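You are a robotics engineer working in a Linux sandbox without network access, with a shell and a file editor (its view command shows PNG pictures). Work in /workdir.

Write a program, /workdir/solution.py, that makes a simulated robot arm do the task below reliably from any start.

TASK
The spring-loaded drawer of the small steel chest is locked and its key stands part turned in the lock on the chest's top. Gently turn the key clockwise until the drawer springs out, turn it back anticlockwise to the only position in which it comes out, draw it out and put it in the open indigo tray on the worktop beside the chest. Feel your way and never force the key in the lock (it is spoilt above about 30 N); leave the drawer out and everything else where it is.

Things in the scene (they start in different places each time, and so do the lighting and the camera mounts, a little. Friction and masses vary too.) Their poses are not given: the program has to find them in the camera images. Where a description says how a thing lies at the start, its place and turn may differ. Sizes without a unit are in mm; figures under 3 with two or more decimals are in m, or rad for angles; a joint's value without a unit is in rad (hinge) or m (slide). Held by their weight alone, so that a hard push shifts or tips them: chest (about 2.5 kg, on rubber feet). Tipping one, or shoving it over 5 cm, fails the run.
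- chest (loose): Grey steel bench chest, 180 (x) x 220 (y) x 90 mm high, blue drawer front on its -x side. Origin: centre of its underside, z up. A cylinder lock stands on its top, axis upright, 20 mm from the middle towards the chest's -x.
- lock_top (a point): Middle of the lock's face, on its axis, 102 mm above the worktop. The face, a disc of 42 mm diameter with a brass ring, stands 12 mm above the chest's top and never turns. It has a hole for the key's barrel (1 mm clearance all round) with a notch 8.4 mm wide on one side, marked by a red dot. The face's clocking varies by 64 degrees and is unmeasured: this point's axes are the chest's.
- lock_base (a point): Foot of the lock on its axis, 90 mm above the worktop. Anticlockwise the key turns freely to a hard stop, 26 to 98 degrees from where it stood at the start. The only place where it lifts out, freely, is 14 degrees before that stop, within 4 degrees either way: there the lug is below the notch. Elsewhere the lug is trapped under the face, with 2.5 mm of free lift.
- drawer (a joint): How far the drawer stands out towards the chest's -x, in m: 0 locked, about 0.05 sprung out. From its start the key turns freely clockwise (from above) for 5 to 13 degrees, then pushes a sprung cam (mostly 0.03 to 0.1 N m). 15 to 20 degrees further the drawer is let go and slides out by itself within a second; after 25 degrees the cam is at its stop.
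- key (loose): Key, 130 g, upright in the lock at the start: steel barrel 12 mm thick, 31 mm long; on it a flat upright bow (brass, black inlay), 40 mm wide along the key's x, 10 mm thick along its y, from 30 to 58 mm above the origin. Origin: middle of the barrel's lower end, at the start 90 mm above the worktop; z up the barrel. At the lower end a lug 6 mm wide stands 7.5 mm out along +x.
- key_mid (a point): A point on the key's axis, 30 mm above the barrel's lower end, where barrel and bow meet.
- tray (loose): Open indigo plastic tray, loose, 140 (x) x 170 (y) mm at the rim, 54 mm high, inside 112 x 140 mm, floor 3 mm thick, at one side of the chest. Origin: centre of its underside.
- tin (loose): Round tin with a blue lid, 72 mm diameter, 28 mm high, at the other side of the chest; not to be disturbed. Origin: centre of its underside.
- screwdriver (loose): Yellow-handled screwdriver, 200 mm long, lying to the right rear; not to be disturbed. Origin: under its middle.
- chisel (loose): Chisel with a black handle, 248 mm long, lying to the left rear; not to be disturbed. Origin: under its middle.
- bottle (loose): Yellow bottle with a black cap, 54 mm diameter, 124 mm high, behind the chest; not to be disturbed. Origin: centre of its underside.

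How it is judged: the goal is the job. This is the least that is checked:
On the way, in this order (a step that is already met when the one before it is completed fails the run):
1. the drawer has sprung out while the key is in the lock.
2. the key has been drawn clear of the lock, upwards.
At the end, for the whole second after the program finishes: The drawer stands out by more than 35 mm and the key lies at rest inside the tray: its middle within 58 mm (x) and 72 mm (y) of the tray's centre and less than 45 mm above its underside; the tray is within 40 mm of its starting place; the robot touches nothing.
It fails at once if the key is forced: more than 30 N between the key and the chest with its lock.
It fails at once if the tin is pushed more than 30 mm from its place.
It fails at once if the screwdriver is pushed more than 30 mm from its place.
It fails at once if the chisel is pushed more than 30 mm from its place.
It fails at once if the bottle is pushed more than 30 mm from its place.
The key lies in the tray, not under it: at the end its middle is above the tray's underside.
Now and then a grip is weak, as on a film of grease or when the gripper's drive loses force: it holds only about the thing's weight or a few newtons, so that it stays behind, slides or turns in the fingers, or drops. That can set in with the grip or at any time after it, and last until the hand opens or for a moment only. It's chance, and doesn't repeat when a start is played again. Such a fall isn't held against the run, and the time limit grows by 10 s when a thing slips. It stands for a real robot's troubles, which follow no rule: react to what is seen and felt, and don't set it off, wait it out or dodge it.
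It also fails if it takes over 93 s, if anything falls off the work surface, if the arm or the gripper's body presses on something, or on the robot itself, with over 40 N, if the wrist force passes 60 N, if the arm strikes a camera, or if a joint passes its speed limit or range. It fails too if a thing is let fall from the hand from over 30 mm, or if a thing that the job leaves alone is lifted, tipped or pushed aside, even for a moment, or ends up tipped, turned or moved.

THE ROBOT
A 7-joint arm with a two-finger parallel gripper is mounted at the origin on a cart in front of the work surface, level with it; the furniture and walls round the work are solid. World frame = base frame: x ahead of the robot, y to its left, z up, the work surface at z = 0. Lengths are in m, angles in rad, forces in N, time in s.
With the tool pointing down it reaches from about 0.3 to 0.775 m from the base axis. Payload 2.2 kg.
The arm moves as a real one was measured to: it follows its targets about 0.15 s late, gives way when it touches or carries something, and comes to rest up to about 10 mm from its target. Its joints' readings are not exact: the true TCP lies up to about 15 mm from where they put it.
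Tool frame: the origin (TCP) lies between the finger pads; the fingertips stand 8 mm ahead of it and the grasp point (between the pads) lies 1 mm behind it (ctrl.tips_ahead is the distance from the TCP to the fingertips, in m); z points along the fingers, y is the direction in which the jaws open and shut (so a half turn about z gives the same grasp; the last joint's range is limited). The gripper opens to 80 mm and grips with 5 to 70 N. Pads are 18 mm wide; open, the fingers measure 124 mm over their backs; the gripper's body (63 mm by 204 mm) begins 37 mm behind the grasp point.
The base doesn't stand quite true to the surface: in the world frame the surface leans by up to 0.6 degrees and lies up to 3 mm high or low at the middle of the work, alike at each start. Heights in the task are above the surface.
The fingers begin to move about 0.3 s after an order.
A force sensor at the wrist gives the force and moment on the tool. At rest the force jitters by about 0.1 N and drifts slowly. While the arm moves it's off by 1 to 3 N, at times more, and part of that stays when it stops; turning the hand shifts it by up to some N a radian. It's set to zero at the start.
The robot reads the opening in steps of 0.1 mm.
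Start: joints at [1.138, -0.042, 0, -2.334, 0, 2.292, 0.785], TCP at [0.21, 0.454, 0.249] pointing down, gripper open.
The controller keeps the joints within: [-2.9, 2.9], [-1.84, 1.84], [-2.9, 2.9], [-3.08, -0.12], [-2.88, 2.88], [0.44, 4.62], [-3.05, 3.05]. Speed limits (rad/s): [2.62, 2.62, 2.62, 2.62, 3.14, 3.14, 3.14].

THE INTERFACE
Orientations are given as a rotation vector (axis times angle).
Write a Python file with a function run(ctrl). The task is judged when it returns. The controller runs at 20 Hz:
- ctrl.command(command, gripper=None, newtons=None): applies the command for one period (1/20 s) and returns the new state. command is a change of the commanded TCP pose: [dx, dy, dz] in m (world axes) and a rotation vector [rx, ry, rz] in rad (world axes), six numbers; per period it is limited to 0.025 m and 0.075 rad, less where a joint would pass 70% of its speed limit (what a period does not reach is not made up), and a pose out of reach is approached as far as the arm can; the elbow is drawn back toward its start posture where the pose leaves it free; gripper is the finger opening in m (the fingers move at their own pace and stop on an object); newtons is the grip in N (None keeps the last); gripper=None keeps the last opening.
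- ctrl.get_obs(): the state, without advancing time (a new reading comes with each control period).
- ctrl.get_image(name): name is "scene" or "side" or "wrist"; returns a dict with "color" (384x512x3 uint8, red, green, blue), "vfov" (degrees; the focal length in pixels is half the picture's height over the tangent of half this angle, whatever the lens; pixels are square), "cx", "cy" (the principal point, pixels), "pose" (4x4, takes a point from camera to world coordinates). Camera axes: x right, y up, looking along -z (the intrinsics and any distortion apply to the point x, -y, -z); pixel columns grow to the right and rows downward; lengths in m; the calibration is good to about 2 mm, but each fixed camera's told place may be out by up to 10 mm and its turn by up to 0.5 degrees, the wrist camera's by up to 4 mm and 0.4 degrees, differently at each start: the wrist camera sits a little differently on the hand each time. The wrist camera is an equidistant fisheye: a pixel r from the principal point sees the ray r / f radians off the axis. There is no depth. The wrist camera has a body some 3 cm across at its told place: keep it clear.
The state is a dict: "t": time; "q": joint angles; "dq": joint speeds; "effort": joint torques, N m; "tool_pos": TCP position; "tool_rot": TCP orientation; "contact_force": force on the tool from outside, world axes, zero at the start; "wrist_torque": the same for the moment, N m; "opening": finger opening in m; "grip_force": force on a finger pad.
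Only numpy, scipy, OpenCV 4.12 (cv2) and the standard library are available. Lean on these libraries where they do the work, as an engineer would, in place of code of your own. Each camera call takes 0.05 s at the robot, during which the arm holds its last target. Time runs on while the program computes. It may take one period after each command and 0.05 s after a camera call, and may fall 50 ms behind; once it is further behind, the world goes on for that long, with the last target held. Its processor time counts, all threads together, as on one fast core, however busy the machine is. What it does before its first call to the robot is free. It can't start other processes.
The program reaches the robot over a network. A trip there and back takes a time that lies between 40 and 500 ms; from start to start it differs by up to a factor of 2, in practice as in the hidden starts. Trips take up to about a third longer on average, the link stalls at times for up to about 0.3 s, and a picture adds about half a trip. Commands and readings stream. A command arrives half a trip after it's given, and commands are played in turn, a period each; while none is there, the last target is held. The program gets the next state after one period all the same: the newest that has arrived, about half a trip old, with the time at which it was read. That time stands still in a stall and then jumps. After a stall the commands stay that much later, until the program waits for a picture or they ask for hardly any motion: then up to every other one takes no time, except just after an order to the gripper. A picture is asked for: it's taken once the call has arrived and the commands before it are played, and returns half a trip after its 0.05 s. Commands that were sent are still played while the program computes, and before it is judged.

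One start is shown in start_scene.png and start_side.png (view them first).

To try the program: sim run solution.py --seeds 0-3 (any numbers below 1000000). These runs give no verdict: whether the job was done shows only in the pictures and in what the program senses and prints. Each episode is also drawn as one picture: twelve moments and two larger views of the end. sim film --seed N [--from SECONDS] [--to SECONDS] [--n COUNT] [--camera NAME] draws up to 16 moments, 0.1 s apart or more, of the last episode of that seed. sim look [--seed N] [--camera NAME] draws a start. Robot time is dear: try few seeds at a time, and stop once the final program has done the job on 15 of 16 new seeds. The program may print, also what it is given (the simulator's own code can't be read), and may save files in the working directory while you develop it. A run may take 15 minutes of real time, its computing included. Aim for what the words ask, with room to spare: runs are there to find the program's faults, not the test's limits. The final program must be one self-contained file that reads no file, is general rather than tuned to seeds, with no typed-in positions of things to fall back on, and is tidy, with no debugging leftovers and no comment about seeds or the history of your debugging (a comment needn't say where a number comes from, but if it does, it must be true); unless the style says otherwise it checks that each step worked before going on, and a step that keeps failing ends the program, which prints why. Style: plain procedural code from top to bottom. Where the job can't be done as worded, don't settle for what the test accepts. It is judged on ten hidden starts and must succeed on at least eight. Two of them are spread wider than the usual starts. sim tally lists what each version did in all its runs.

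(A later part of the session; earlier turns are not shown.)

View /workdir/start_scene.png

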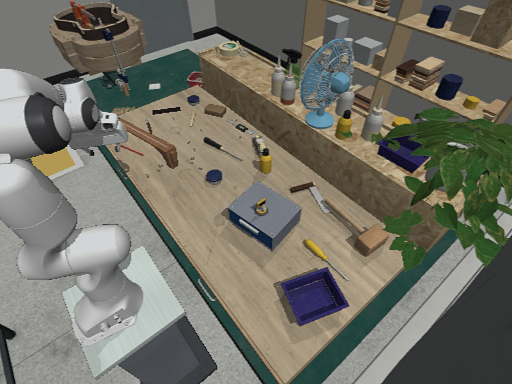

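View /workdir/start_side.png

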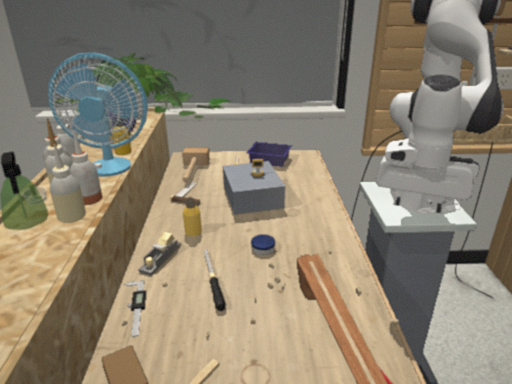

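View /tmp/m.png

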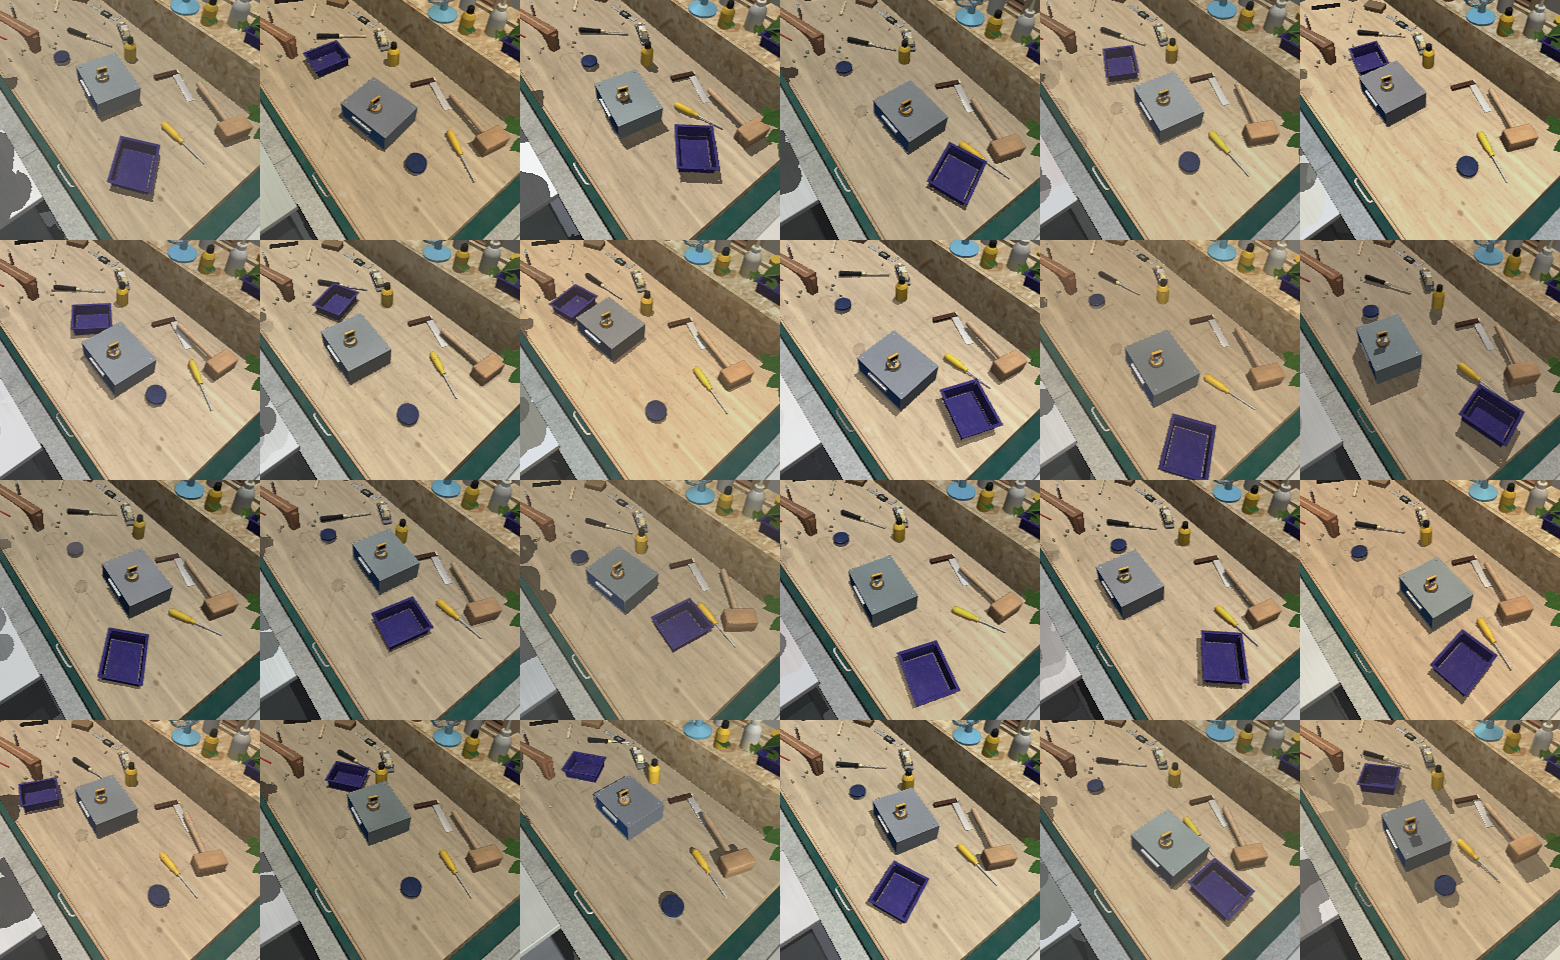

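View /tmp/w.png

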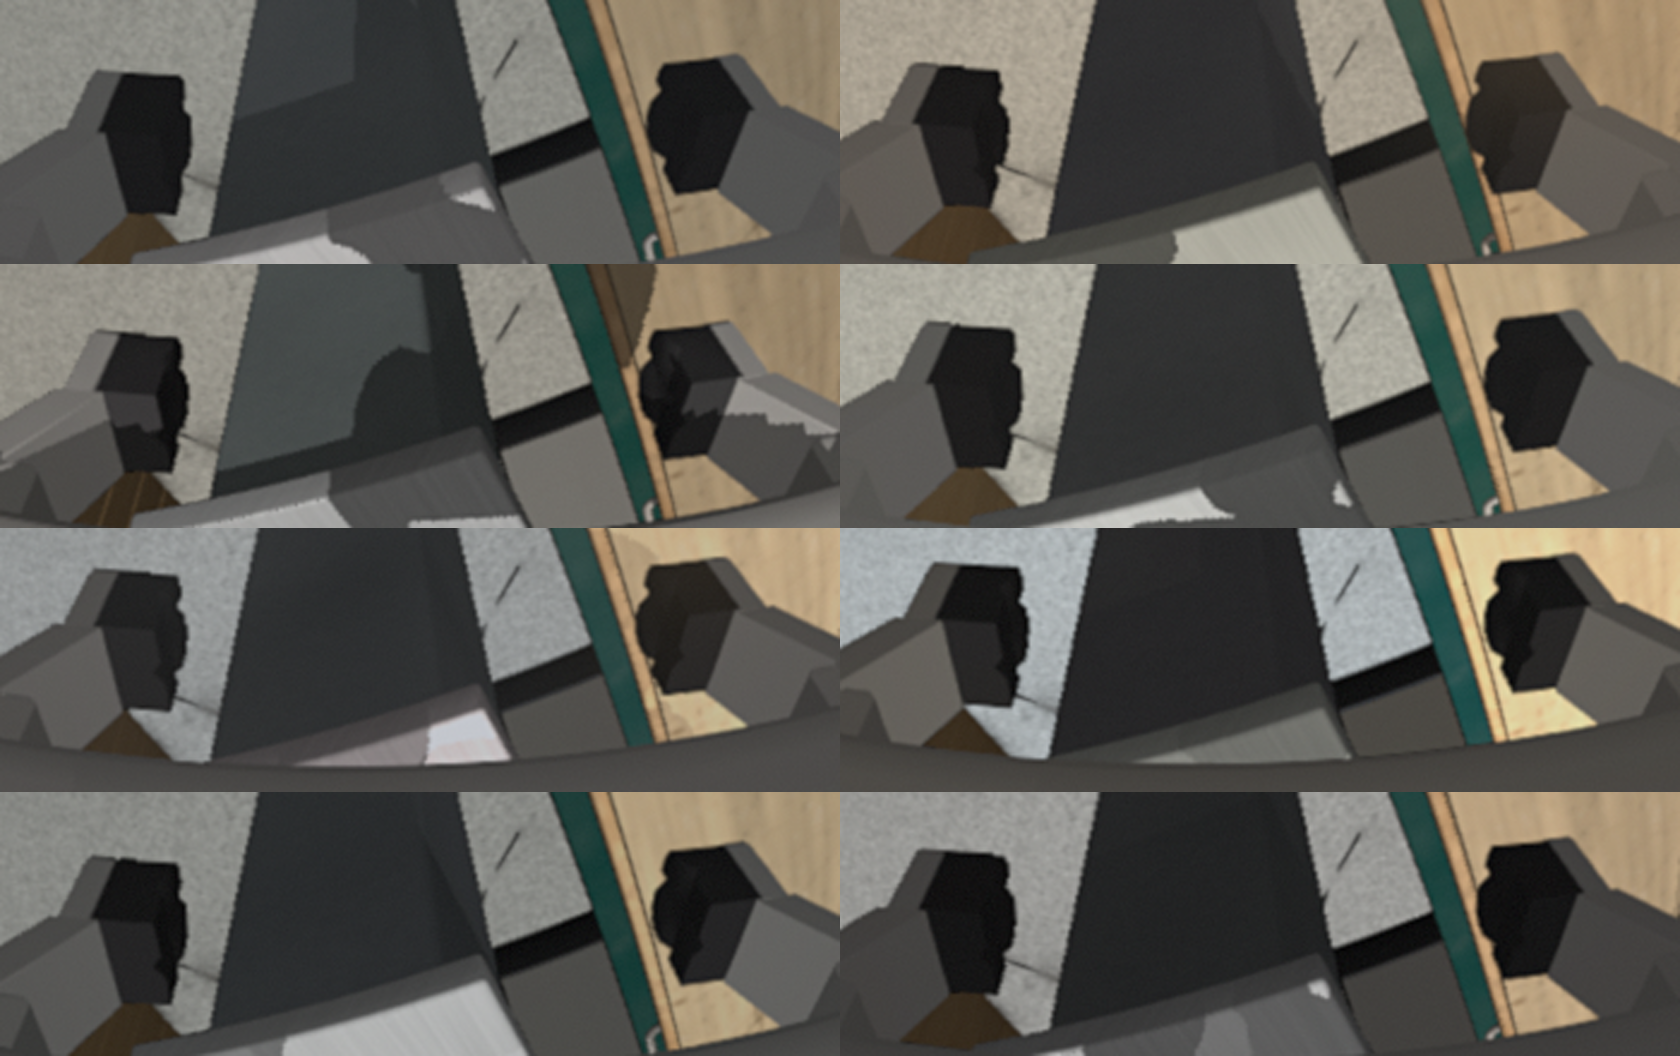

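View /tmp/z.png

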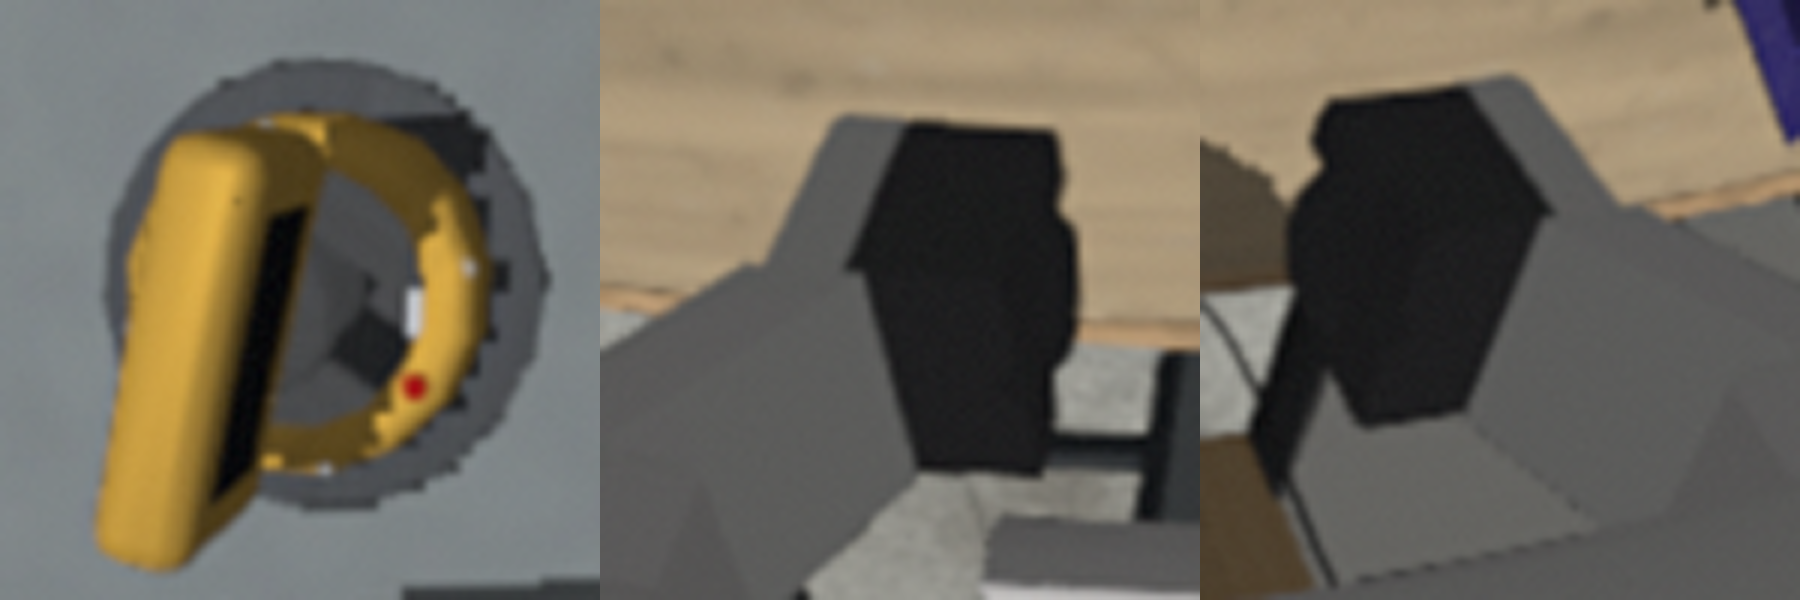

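```bash
cd /workdir; cat > dev/col.py <<'E'
import cv2,numpy as np,pickle
rec,log=pickle.load(open('d/probe.pkl','rb'))
ims=[cv2.imread(f'd/look/scene_{i}.png')[110:350,140:400] for i in range(24)]
def masks(bgr):
    c=bgr.astype(np.float32)+1; b,g,r=c[...,0],c[...,1],c[...,2]
    warm=(r-b)/(r+b+20)
    brass=(warm>.33)&(g>.55*r)
    grey=(np.abs(warm)<.11)&(g>35)
    ind=((b-g)/(b+g+10)>.1)&(r>g*1.0)
    blue=((b-r)/(b+r+10)>.17)&~ind
    o=np.zeros_like(bgr); o[grey]=128; o[brass]=(0,220,255); o[ind]=(255,0,160); o[blue]=(255,200,0)
    return o
im=[masks(i) for i in ims]
cv2.imwrite('/tmp/m.png',np.vstack([np.hstack(im[i:i+6]) for i in range(0,24,6)]))
E
python3 dev/col.py
cat > dev/p0.py <<'E'
import pickle, os, numpy as np
from scipy.spatial.transform import Rotation as R
def run(ctrl):
    np.set_printoptions(precision=4,suppress=True)
    im=ctrl.get_image('wrist'); o=ctrl.get_obs()
    Rt=R.from_rotvec(o['tool_rot']).as_matrix()
    print(Rt.T@(im['pose'][:3,3]-o['tool_pos']),R.from_matrix(Rt.T@im['pose'][:3,:3]).as_euler('xyz',degrees=True),im['vfov'],im['cx'],im['cy'],o['t'])
    sc=ctrl.get_image('scene')
    pickle.dump((im,o,sc),open('d/p0_%d.pkl'%len([f for f in os.listdir('d') if f.startswith('p0_')]),'wb'))
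E
sim run dev/p0.py --seeds 0-7 | grep -v -e peaks -e printed -e drawn; ls d
```

View /tmp/m.png

```text
seed 0: ran (1.62 s)
    [ 0.0768 -0.0113 -0.0832] [159.5175  -0.0215  89.9854] 65.70646984690485 255.04363451227 189.5138852472162 0.125
seed 1: ran (1.58 s)
    [ 0.0768 -0.0113 -0.0832] [159.5187  -0.0213  89.9848] 65.70646984690485 255.04363451227 189.5138852472162 0.1167
seed 2: ran (1.57 s)
    [ 0.0768 -0.0113 -0.0832] [159.5168  -0.0212  89.9837] 65.70646984690485 255.04363451227 189.5138852472162 0.1083
seed 3: ran (1.57 s)
    [ 0.0768 -0.0113 -0.0832] [159.5191  -0.0217  89.9852] 65.70646984690485 255.04363451227 189.5138852472162 0.1083
seed 4: ran (1.59 s)
    [ 0.0768 -0.0113 -0.0832] [159.5189  -0.022   89.9838] 65.70646984690485 255.04363451227 189.5138852472162 0.1167
seed 5: ran (1.67 s)
    [ 0.0768 -0.0113 -0.0832] [159.5169  -0.0223  89.9843] 65.70646984690485 255.04363451227 189.5138852472162 0.1417
seed 6: ran (1.66 s)
    [ 0.0768 -0.0113 -0.0832] [159.5195  -0.0214  89.9848] 65.70646984690485 255.04363451227 189.5138852472162 0.1333
seed 7: ran (1.63 s)
    [ 0.0768 -0.0113 -0.0832] [159.5194  -0.0219  89.9849] 65.70646984690485 255.04363451227 189.5138852472162 0.1333
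8 run
look
p0_0.pkl
p0_1.pkl
p0_2.pkl
p0_3.pkl
p0_4.pkl
p0_5.pkl
p0_6.pkl
p0_7.pkl
probe.pkl
```

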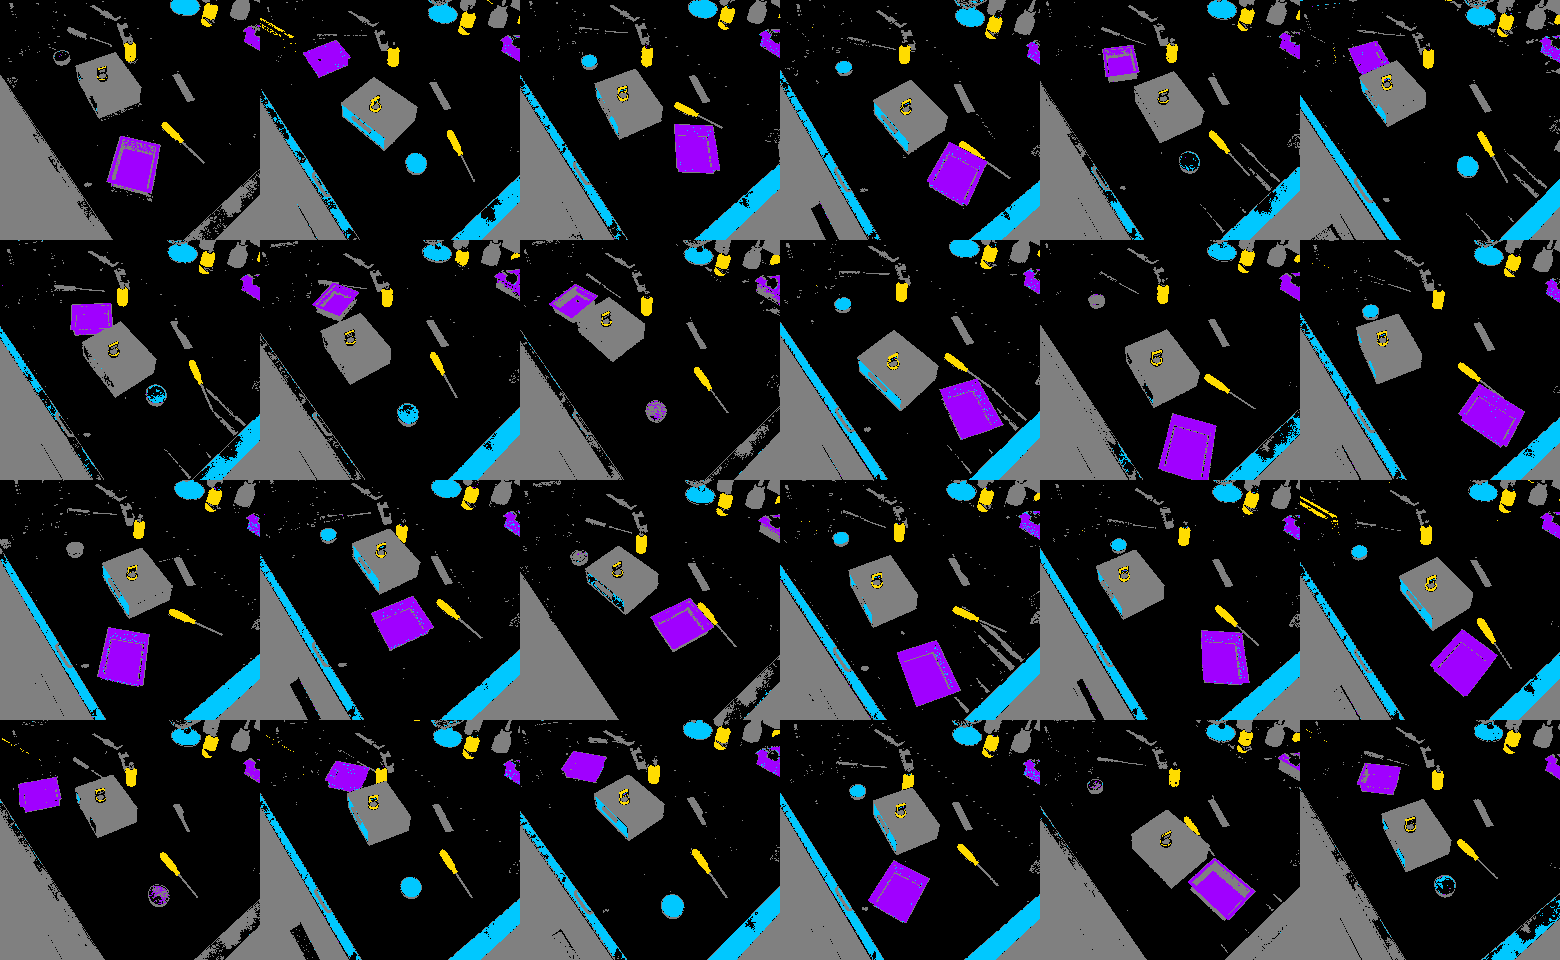

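```bash
cd /workdir; cat > dev/lib.py <<'E'
import numpy as np, cv2, pickle, os
from scipy.spatial.transform import Rotation as R
from scipy.optimize import least_squares
np.set_printoptions(precision=4,suppress=True,linewidth=200)
def focal(im):
    return im['color'].shape[0]/2/np.tan(np.radians(im['vfov'])/2)
def project(im,pts):
    c=(np.asarray(pts)-im['pose'][:3,3])@im['pose'][:3,:3]*[1,-1,-1]
    r=np.hypot(c[...,0],c[...,1])+1e-12
    s=np.arctan2(r,c[...,2])/r if im['fish'] else 1/c[...,2]
    return c[...,:2]*(focal(im)*s)[...,None]+[im['cx'],im['cy']]
def rays(im,px):
    u=(np.asarray(px,float)-[im['cx'],im['cy']])/focal(im)
    r=np.hypot(u[...,0],u[...,1])+1e-12
    a=r if im['fish'] else np.arctan(r)
    c=np.concatenate([u*(np.sin(a)/r)[...,None],np.cos(a)[...,None]],-1)
    return (c*[1,-1,-1])@im['pose'][:3,:3].T
def on_plane(im,px,z):
    d=rays(im,px); o=im['pose'][:3,3]
    return o+d*((z-o[2])/d[...,2])[...,None]
def plan(im,z,cell=.004):
    g=np.stack(np.meshgrid(np.arange(.25,.85,cell),np.arange(-.55,.55,cell),[z],indexing='ij'),-1)[:,:,0]
    px=project(im,g).astype(np.float32)
    return g,cv2.remap(im['color'],px[...,0],px[...,1],cv2.INTER_LINEAR)
def warmth(c):
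    c=c.astype(np.float32); return (c[...,0]-c[...,2])/(c[...,0]+c[...,2]+20)
def indigo(c):
    c=c.astype(np.float32); return (c[...,2]-c[...,1]>4+.08*c[...,1])&(c[...,0]>c[...,1]-1)
def disc(r0,r1,cell=.004):
    n=int(r1/cell); d=np.hypot(*np.mgrid[-n:n+1,-n:n+1])*cell
    k=((d>=r0)&(d<=r1)).astype(np.float32); return k/k.sum()
def coarse(im):
    g,c=plan(im,.11); w=warmth(c)
    grey=((w<.13)&(w>-.25)&(c[...,1]>30)).astype(np.float32)
    s=cv2.filter2D(np.clip(w-.13,0,.3),-1,disc(0,.024))*cv2.filter2D(grey,-1,disc(.045,.07))**6
    key=g.reshape(-1,3)[s.argmax()]; sk=s.max()
    g,c=plan(im,.04)
    s=cv2.filter2D(indigo(c).astype(np.float32),-1,disc(0,.085))
    return key,sk,g.reshape(-1,3)[s.argmax()],s.max()
def down(yaw): return R.from_euler('xz',[np.pi,yaw])
S={}
def init(ctrl):
    o=ctrl.get_obs(); S.update(p=np.array(o['tool_pos']),r=R.from_rotvec(o['tool_rot']),log=[],rec=[],tag='')
def step(ctrl,p=None,r=None,**k):
    p=S['p'] if p is None else np.array(p); r=S['r'] if r is None else r
    o=ctrl.command(np.r_[p-S['p'],(r*S['r'].inv()).as_rotvec()],**k); S['p']=p;S['r']=r
    S['log'].append((p,r.as_rotvec(),o,S['tag'])); return o
def move(ctrl,P,rt,T,wait=8):
    p,r=S['p'],S['r']; dv=(rt*r.inv()).as_rotvec(); dp=np.array(P)-p; n=int(T*20)
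    s=np.linspace(0,1,n+1)[1:]; s=s*s*(3-2*s)
    for d in list(s)+[1]*wait: o=step(ctrl,p+dp*d,R.from_rotvec(dv*d)*r)
    return o
def snap(ctrl,n):
    im=dict(ctrl.get_image(n)); im['fish']=n=='wrist'; im['name']=n; im['obs']=ctrl.get_obs(); im['tag']=S['tag']; S['rec'].append(im); return im
def save(pre):
    f='d/%s_%d.pkl'%(pre,len([f for f in os.listdir('d') if f.startswith(pre+'_')])); pickle.dump((S['rec'],S['log']),open(f,'wb')); print(f)
E
cat > dev/t.py <<'E'
exec(open('dev/lib.py').read())
sc=pickle.load(open('d/p0_0.pkl','rb'))[2]; sc['fish']=False
for i in range(24):
    sc['color']=cv2.imread(f'd/look/scene_{i}.png')[...,::-1].copy()
    k,sk,t,st=coarse(sc); print(i,k,round(sk,3),t,round(st,2),np.linalg.norm((k-t)[:2]).round(3))
E
python3 dev/t.py
cat > dev/p1.py <<'E'
exec(open('dev/lib.py').read())
def run(ctrl):
    init(ctrl); snap(ctrl,'wrist'); sc=snap(ctrl,'scene'); snap(ctrl,'side')
    k,_,t,_=coarse(sc); print(k,t)
    m=(k+t)/2
    move(ctrl,[m[0]+.02,m[1],.33],down(0),2.5); snap(ctrl,'wrist')
    for yaw,off,z in [(0,(0,-.06),.21),(0,(-.03,0),.2),(0,(0,.06),.2),(1.4,(0,0),.19),(-1.2,(0,0),.19),(0,(0,0),.18)]:
        move(ctrl,[k[0]+off[0],k[1]+off[1],z],down(yaw),2.6 if yaw<0 else 1.5); snap(ctrl,'wrist')
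    save('p1')
E
sim run dev/p1.py --seeds 1,4,11
```

```text
0 [0.546 0.066 0.11 ] 0.049 [ 0.438 -0.262  0.04 ] 0.88 0.345
1 [ 0.498 -0.082  0.11 ] 0.111 [0.53 0.31 0.04] 0.99 0.393
2 [0.506 0.002 0.11 ] 0.1 [ 0.582 -0.31   0.04 ] 0.89 0.321
3 [ 0.522 -0.114  0.11 ] 0.085 [ 0.522 -0.37   0.04 ] 0.87 0.256
4 [ 0.542 -0.074  0.11 ] 0.063 [0.562 0.266 0.04 ] 0.85 0.341
5 [0.49  0.086 0.11 ] 0.093 [0.534 0.314 0.04 ] 0.89 0.232
6 [ 0.482 -0.094  0.11 ] 0.066 [0.542 0.142 0.04 ] 0.98 0.244
7 [ 0.446 -0.006  0.11 ] 0.065 [0.554 0.278 0.04 ] 0.88 0.304
8 [0.482 0.082 0.11 ] 0.073 [0.47  0.334 0.04 ] 0.81 0.252
9 [ 0.45  -0.134  0.11 ] 0.102 [ 0.57  -0.382  0.04 ] 0.92 0.276
10 [ 0.466 -0.13   0.11 ] 0.093 [ 0.382 -0.394  0.04 ] 0.87 0.277
11 [0.434 0.03  0.11 ] 0.096 [ 0.554 -0.402  0.04 ] 0.91 0.448
12 [ 0.578 -0.078  0.11 ] 0.077 [ 0.39  -0.274  0.04 ] 0.88 0.272
13 [0.634 0.054 0.11 ] 0.071 [ 0.51  -0.218  0.04 ] 0.95 0.299
14 [0.486 0.01  0.11 ] 0.073 [ 0.558 -0.262  0.04 ] 0.89 0.281
15 [ 0.47  -0.014  0.11 ] 0.094 [ 0.406 -0.358  0.04 ] 0.89 0.35
16 [0.45  0.042 0.11 ] 0.098 [ 0.53  -0.394  0.04 ] 0.88 0.443
17 [ 0.546 -0.114  0.11 ] 0.113 [ 0.47  -0.366  0.04 ] 0.89 0.263
18 [0.538 0.066 0.11 ] 0.072 [0.382 0.298 0.04 ] 0.99 0.28
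19 [0.57  0.022 0.11 ] 0.099 [0.598 0.262 0.04 ] 1.0 0.242
20 [0.558 0.066 0.11 ] 0.099 [0.554 0.394 0.04 ] 1.0 0.328
21 [ 0.566 -0.03   0.11 ] 0.089 [ 0.382 -0.25   0.04 ] 0.89 0.287
22 [ 0.49 -0.15  0.11] 0.069 [ 0.546 -0.366  0.04 ] 0.73 0.223
23 [ 0.498 -0.058  0.11 ] 0.087 [0.562 0.274 0.04 ] 0.98 0.338
seed 1: ran (18.22 s, 0.05 s of it while the program computed)
  peaks (forces smoothed over 0.04 s; joint_speed as a share of its limit): {'wrist_N': 1.16, 'joint_speed': 0.47}
  printed:
    [ 0.534 -0.062  0.11 ] [0.562 0.326 0.04 ]
    d/p1_0.pkl
seed 4: ran (18.37 s)
  peaks (forces smoothed over 0.04 s; joint_speed as a share of its limit): {'wrist_N': 2.78, 'joint_speed': 0.47}
  printed:
    [ 0.558 -0.07   0.11 ] [0.57  0.258 0.04 ]
    d/p1_1.pkl
seed 11: ran (18.12 s, 0.06 s of it while the program computed)
  peaks (forces smoothed over 0.04 s; joint_speed as a share of its limit): {'wrist_N': 1.13, 'joint_speed': 0.48}
  printed:
    [0.43  0.046 0.11 ] [ 0.574 -0.386  0.04 ]
    d/p1_2.pkl
seed 1 drawn, picture: /workdir/pics/film_12_1.png
seed 4 drawn, picture: /workdir/pics/film_12_4.png
seed 11 drawn, picture: /workdir/pics/film_12_11.png
3 run
```

```bash
cd /workdir; cat > dev/t.py <<'E'
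exec(open('dev/lib.py').read())
rows=[];sv=[]
for i in range(3):
    rec,log=pickle.load(open(f'd/p1_{i}.pkl','rb'))
    k=coarse(rec[1])[0]; row=[]
    sv.append(rec[3]['color'][...,::-1])
    for im in rec[4:]:
        u=project(im,k+[0,0,.01])
        row.append(cv2.resize(cv2.getRectSubPix(im['color'],(200,200),tuple(u))[...,::-1],(300,300),interpolation=cv2.INTER_CUBIC))
    rows.append(np.hstack(row))
    for j in range(len(log)-1):
        if log[j+1][2]['t']-log[j][2]['t']>.1 and np.allclose(log[j][0],log[j-5][0]):
            p,r,o,_=log[j]; print(o['tool_pos']-p,(R.from_rotvec(o['tool_rot'])*R.from_rotvec(r).inv()).as_rotvec(),o['contact_force'],o['wrist_torque'])
cv2.imwrite('/tmp/m.png',np.vstack(rows));cv2.imwrite('/tmp/w.png',np.hstack(sv))
E
python3 dev/t.py
```

View /tmp/m.png

View /tmp/w.png

```text
[-0.0009 -0.0007 -0.0015] [-0.0092 -0.0228  0.0185] [-0.813   0.2816 -0.2856] [ 0.0305  0.0181 -0.016 ]
[-0.0034  0.0015 -0.    ] [-0.0121  0.0204 -0.0059] [-0.8416  0.2406 -0.3287] [ 0.0327 -0.0601 -0.0056]
[ 0.0021  0.0021 -0.0038] [0.0147 0.0225 0.0065] [-0.7753 -0.1655  0.2462] [-0.0385 -0.0405 -0.0189]
[-0.0042  0.0009  0.0007] [ 0.0149 -0.0009  0.0059] [-0.6374  0.117   0.1069] [-0.0379  0.0044  0.0026]
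[-0.0054  0.0036  0.0017] [ 0.0121  0.0114 -0.0246] [0.0095 0.1069 0.1447] [-0.0567 -0.0086 -0.0033]
[-0.0058  0.0004  0.0013] [-0.006   0.0141  0.0196] [-0.857   0.7105 -0.0054] [-0.004  -0.0753 -0.0117]
[-0.0009 -0.0004 -0.0015] [-0.0105 -0.0221  0.0183] [0.2353 0.5618 0.2242] [0.0573 0.017  0.0008]
[-0.0047 -0.0018  0.0004] [-0.0155  0.023  -0.0122] [-0.3447 -0.2902 -0.4654] [-0.0373 -0.0214 -0.0057]
[ 0.0022  0.002  -0.0038] [0.0143 0.0217 0.0067] [0.2004 0.5677 0.0662] [-0.0381 -0.0406  0.0004]
[-0.0042  0.0011  0.0007] [ 0.0151 -0.0021  0.0061] [-0.0638  0.2232  0.2206] [-0.0156 -0.0111 -0.0017]
[-0.0053  0.0032  0.0016] [ 0.0112  0.0096 -0.025 ] [ 0.156   0.2608 -0.4105] [-0.0462 -0.0122 -0.0036]
[-0.0057  0.0002  0.0012] [-0.0075  0.0124  0.0202] [0.563  0.7186 0.2486] [ 0.015  -0.0858 -0.0186]
[-0.0001  0.0009 -0.0019] [-0.0213 -0.0159 -0.0031] [ 0.107   0.1532 -0.2159] [ 0.0392  0.0079 -0.0071]
[ 0.0016  0.0014 -0.0037] [0.0029 0.027  0.0123] [-0.3339  0.1357  0.2207] [-0.0055 -0.0666  0.0001]
[ 0.0017 -0.0027 -0.0036] [-0.0149  0.0266  0.017 ] [-0.3949  0.2795  0.1103] [ 0.0357 -0.0594 -0.005 ]
[-0.0036 -0.0037  0.0006] [-0.0126  0.002   0.0164] [-0.182   0.0986  0.2017] [ 0.0217 -0.0224  0.0023]
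[-0.002   0.0009  0.0016] [ 0.0034  0.0179 -0.023 ] [ 0.1035  0.1558 -0.1563] [-0.0325 -0.0148 -0.0036]
[-0.0022 -0.0003  0.0012] [-0.0128  0.0167  0.0216] [-0.1481  0.6617  0.2014] [ 0.0009 -0.0821 -0.0059]
```

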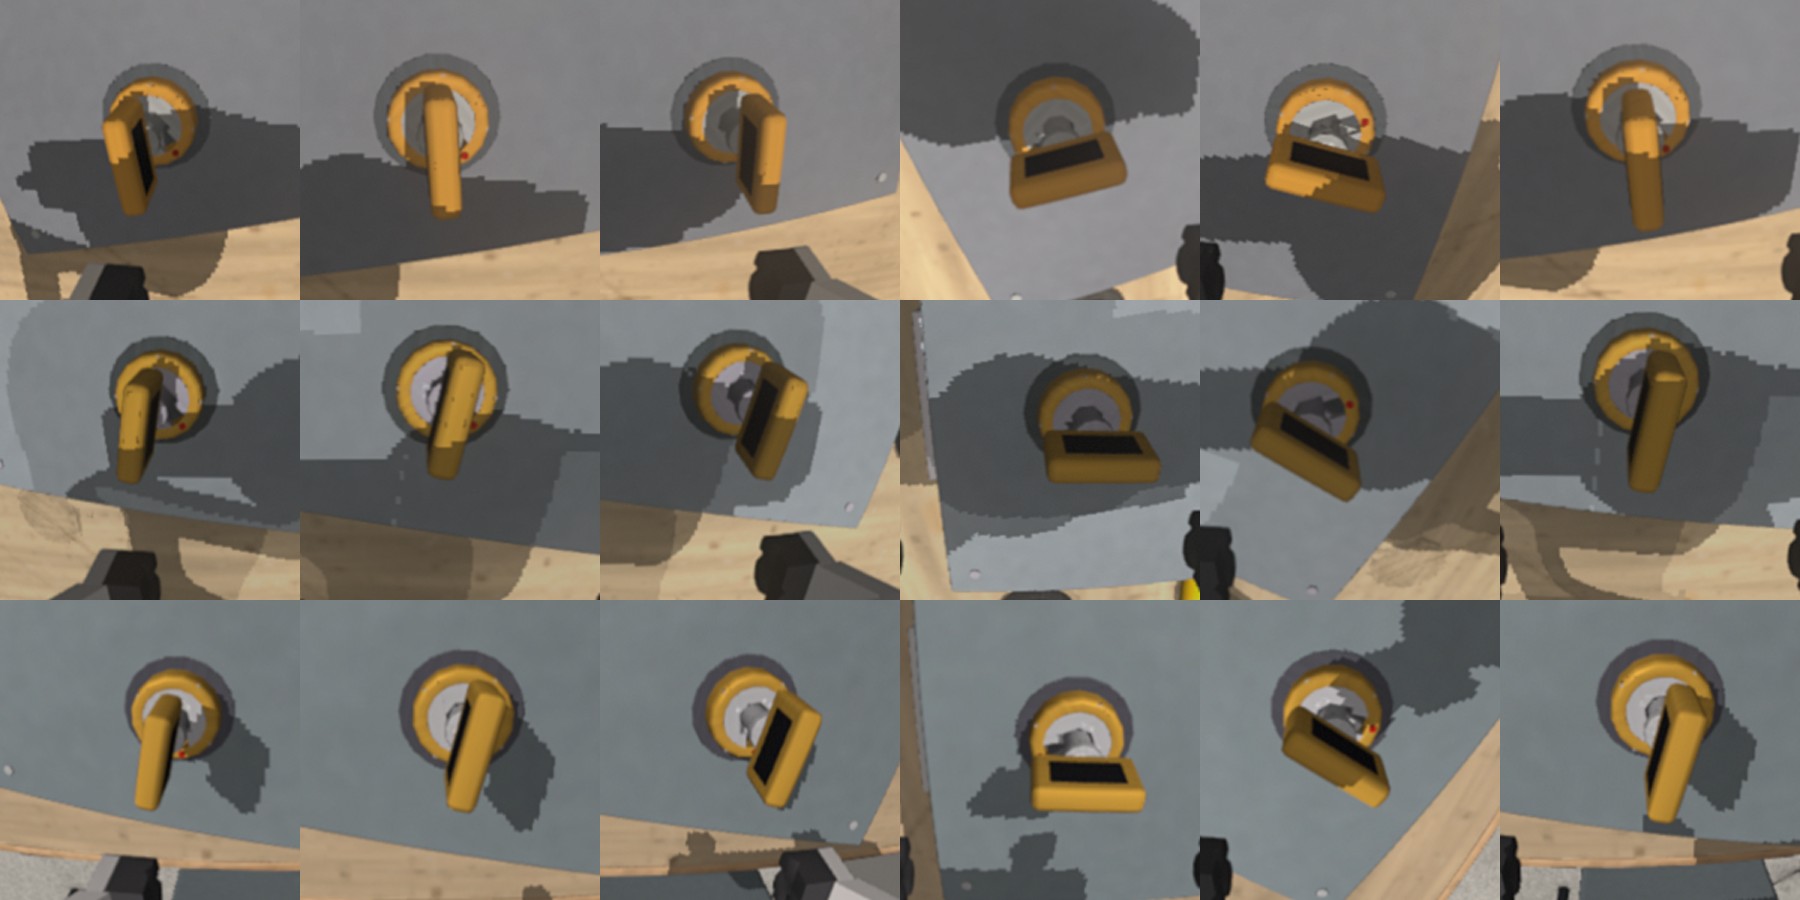

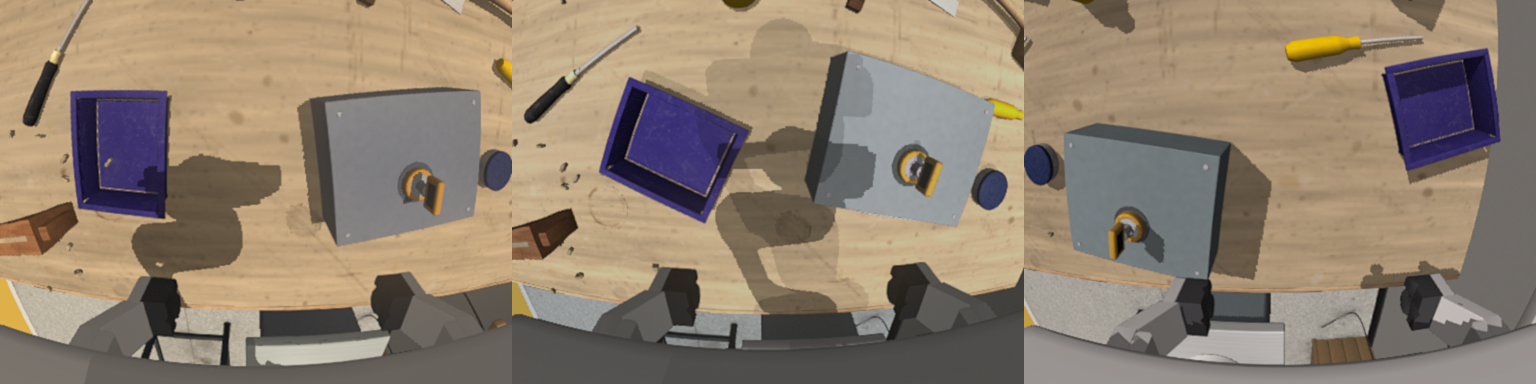

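```bash
cd /workdir; cat >> dev/lib.py <<'E'

def flat(v): return v[...,:2]/-v[...,2:]
def outside(im,u,solid):
    h=flat(solid-im['pose'][:3,3]); h=h[cv2.convexHull(h.astype(np.float32),returnPoints=False)[:,0]]
    e=np.roll(h,-1,0)-h; n=np.c_[e[:,1],-e[:,0]]/(np.linalg.norm(e,axis=1)[:,None]+1e-12)
    return (u@n.T-(n*h).sum(1)).max(1)
def rbox(half,c,r):
    d=np.array([(x,y,z) for x in(-1,0,1) for y in(-1,0,1) for z in(-1,0,1) if (x,y,z)!=(0,0,0)],float); d/=np.linalg.norm(d,axis=1)[:,None]
    s=np.array([(x,y,z) for x in(-1,1) for y in(-1,1) for z in(-1,1)],float)
    return np.vstack([k*(np.array(half)-r)+r*d[(d*k>=0).all(1)] for k in s])+c
def cyl(*prof):
    a=np.linspace(0,2*np.pi,32,endpoint=False)
    return np.vstack([np.c_[r*np.cos(a),r*np.sin(a),np.full(32,z)] for r,z in prof])
def place(pts,p): return R.from_euler('z',p[3]).apply(pts)+p[:3]
def brass(c):
    c=c.astype(np.float32); return (c[...,0]+c[...,1]-2*c[...,2])/(c[...,0]+c[...,1]+2*c[...,2]+20)
def key_outline(im,k,thr=.3):
    u=project(im,k+[0,0,.012]); rad=.05/np.linalg.norm(k-im['pose'][:3,3])*focal(im)
    m=(cv2.resize(brass(im['color']),None,fx=2,fy=2)>thr).astype(np.uint8)
    m&=cv2.circle(np.zeros_like(m),tuple((u*2).astype(int)),int(rad*2),1,-1)
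    m=cv2.morphologyEx(m,cv2.MORPH_OPEN,np.ones((3,3)))
    cs=cv2.findContours(m,cv2.RETR_EXTERNAL,cv2.CHAIN_APPROX_NONE)[0]
    c=max(cs,key=cv2.contourArea)[:,0]
    return c[::3]/2-.25
def red_dot(im,k):
    c=im['color'].astype(np.float32); red=(c[...,0]-c[...,1])/(c[...,0]+c[...,1]+20)
    u=project(im,k); m=cv2.circle(np.zeros(red.shape,np.uint8),tuple(u.astype(int)),70,1,-1)
    red=red*m; y,x=np.unravel_index(cv2.blur(red,(3,3)).argmax(),red.shape)
    w=red[y-5:y+6,x-5:x+6]; pk=w.max(); w=np.clip(w-(pk+.13)/2,0,1); g=np.mgrid[-5:6,-5:6]
    return np.array([x+(g[1]*w).sum()/w.sum(),y+(g[0]*w).sum()/w.sum()]),pk
E
cat > dev/t.py <<'E'
exec(open('dev/lib.py').read())
rows=[]
for i in range(3):
    rec,log=pickle.load(open(f'd/p1_{i}.pkl','rb'))
    k=coarse(rec[1])[0]; row=[]; ims=rec[4:]
    out=[key_outline(im,k) for im in ims]; U=[flat(rays(im,o)) for im,o in zip(ims,out)]
    def res(p,dims,im,u):
        bow=rbox(dims[:3],[0,0,.044],dims[3]); ring=cyl((dims[4],dims[5]),(dims[4],dims[6]-.002),(dims[4]-.002,dims[6]))
        return np.minimum(outside(im,u,place(bow,p)),outside(im,u,place(ring,p)))*focal(im)
    d0=np.array([.02,.005,.014,.002,.021,.005,.012])
    P=[]
    for im,u in zip(ims,U):
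        s=min((least_squares(res,[k[0],k[1],.09,y],args=(d0,im,u),loss='soft_l1',x_scale=[.01,.01,.01,.3]) for y in (-.4,.4)),key=lambda s:s.cost); P.append(s.x)
    def al(x): return np.concatenate([res(x[7+4*j:11+4*j],x[:7],ims[j],U[j]) for j in range(6)]+[(x[:7]-d0)*[1e5,1e3,1e3,1e3,1e3,1e2,1e3]])
    s=least_squares(al,np.r_[d0,np.ravel(P)],loss='soft_l1',x_scale=.01); print('dims',s.x[:7]*1000,np.median(np.abs(s.fun)))
    for j,im in enumerate(ims):
        p=s.x[7+4*j:11+4*j]; u,pk=red_dot(im,p[:3]); d=on_plane(im,u,p[2]+.012)-p[:3]
        print(P[j],p, 'dot %.2f r %.1f ang %.1f'%(pk,np.hypot(*d[:2])*1e3,np.degrees(np.arctan2(-d[1],-d[0])-p[3])), np.degrees(p[3]).round(1))
        v=cv2.resize(im['color'][...,::-1],None,fx=2,fy=2)
        for q in out[j]: v[int(q[1]*2+.5),int(q[0]*2+.5)]=(255,0,0)
        for q in project(im,place(np.vstack([rbox(d0[:3],[0,0,.044],.002),cyl((.021,.012))]),p)): v[int(q[1]*2+.5),int(q[0]*2+.5)]=(0,255,0)
        row.append(cv2.getRectSubPix(v,(300,300),tuple(np.round(2*project(im,p[:3]+[0,0,.03]))+.5)))
    rows.append(np.hstack(row))
cv2.imwrite('/tmp/m.png',np.vstack(rows))
E
python3 dev/t.py
```

View /tmp/m.png

```text
dims [19.9998  4.6583  9.3782  2.7152 20.7895 -4.0103  5.1229] 0.38337862344042073
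[ 0.5377 -0.0579  0.0884  0.0705] [ 0.5371 -0.0577  0.0938  0.1032] dot 0.58 r 16.6 ang 43.3 5.9
[ 0.5385 -0.0584  0.0876  0.0784] [ 0.5387 -0.0584  0.0948  0.0702] dot 0.55 r 15.6 ang 39.2 4.0
[ 0.5337 -0.0673  0.0756  0.142 ] [ 0.5338 -0.0666  0.0827  0.0957] dot 0.17 r 22.7 ang -107.4 5.5
[ 0.5386 -0.0645  0.0864  0.087 ] [ 0.5385 -0.0646  0.092   0.0849] dot 0.17 r 15.9 ang 7.1 4.9
[ 0.5423 -0.057   0.0894  0.0988] [ 0.5421 -0.057   0.0952  0.1149] dot 0.59 r 17.7 ang 41.5 6.6
[ 0.5383 -0.0585  0.0889  0.0778] [ 0.5379 -0.0585  0.095   0.0767] dot 0.44 r 15.1 ang 42.2 4.4
dims [19.9998  4.3467  5.0846  2.1704 20.2602 -1.3663  0.7573] 1.144553292768105
[ 0.5713 -0.0673  0.0767 -0.2509] [ 0.5745 -0.0696  0.0953 -0.1902] dot 0.61 r 16.8 ang 61.3 -10.9
[ 0.5731 -0.0715  0.0756 -0.243 ] [ 0.5747 -0.0711  0.0936 -0.29  ] dot 0.55 r 14.3 ang 57.1 -16.6
[ 0.5678 -0.0829  0.0654 -0.2268] [ 0.5736 -0.0747  0.0905 -0.2578] dot 0.13 r 24.4 ang 102.8 -14.8
[ 0.5766 -0.0729  0.0815 -0.2269] [ 0.5758 -0.0693  0.0972 -0.21  ] dot 0.13 r 19.8 ang 79.5 -12.0
[ 0.5746 -0.0686  0.0839 -0.223 ] [ 0.5755 -0.0717  0.0998 -0.2016] dot 0.60 r 17.2 ang 58.8 -11.6
[ 0.573  -0.071   0.0802 -0.1941] [ 0.576  -0.0704  0.0972 -0.2362] dot 0.13 r 17.4 ang -111.9 -13.5
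dims [19.9998  4.0914 14.1414  2.0786 21.042   0.8382  3.6662] 1.1372550320675074
[ 0.4304  0.0421  0.0752 -0.2567] [ 0.4316  0.0418  0.081  -0.2048] dot 0.71 r 17.1 ang 26.2 -11.7
[ 0.4358  0.0383  0.0822 -0.219 ] [ 0.436   0.0382  0.0873 -0.2772] dot 0.14 r 33.6 ang 6.8 -15.9
[ 0.4382  0.0388  0.0899 -0.1987] [ 0.4371  0.0379  0.0895 -0.2277] dot 0.29 r 16.5 ang 18.8 -13.0
[ 0.4417  0.0367  0.0881 -0.24  ] [ 0.4418  0.0358  0.0882 -0.2271] dot 0.21 r 16.6 ang 17.2 -13.0
[ 0.4374  0.0441  0.0875 -0.2554] [ 0.437   0.0444  0.0887 -0.2257] dot 0.73 r 17.3 ang 23.1 -12.9
[ 0.4345  0.0387  0.084  -0.2088] [ 0.4344  0.0388  0.087  -0.2472] dot 0.14 r 16.4 ang -31.8 -14.2
```

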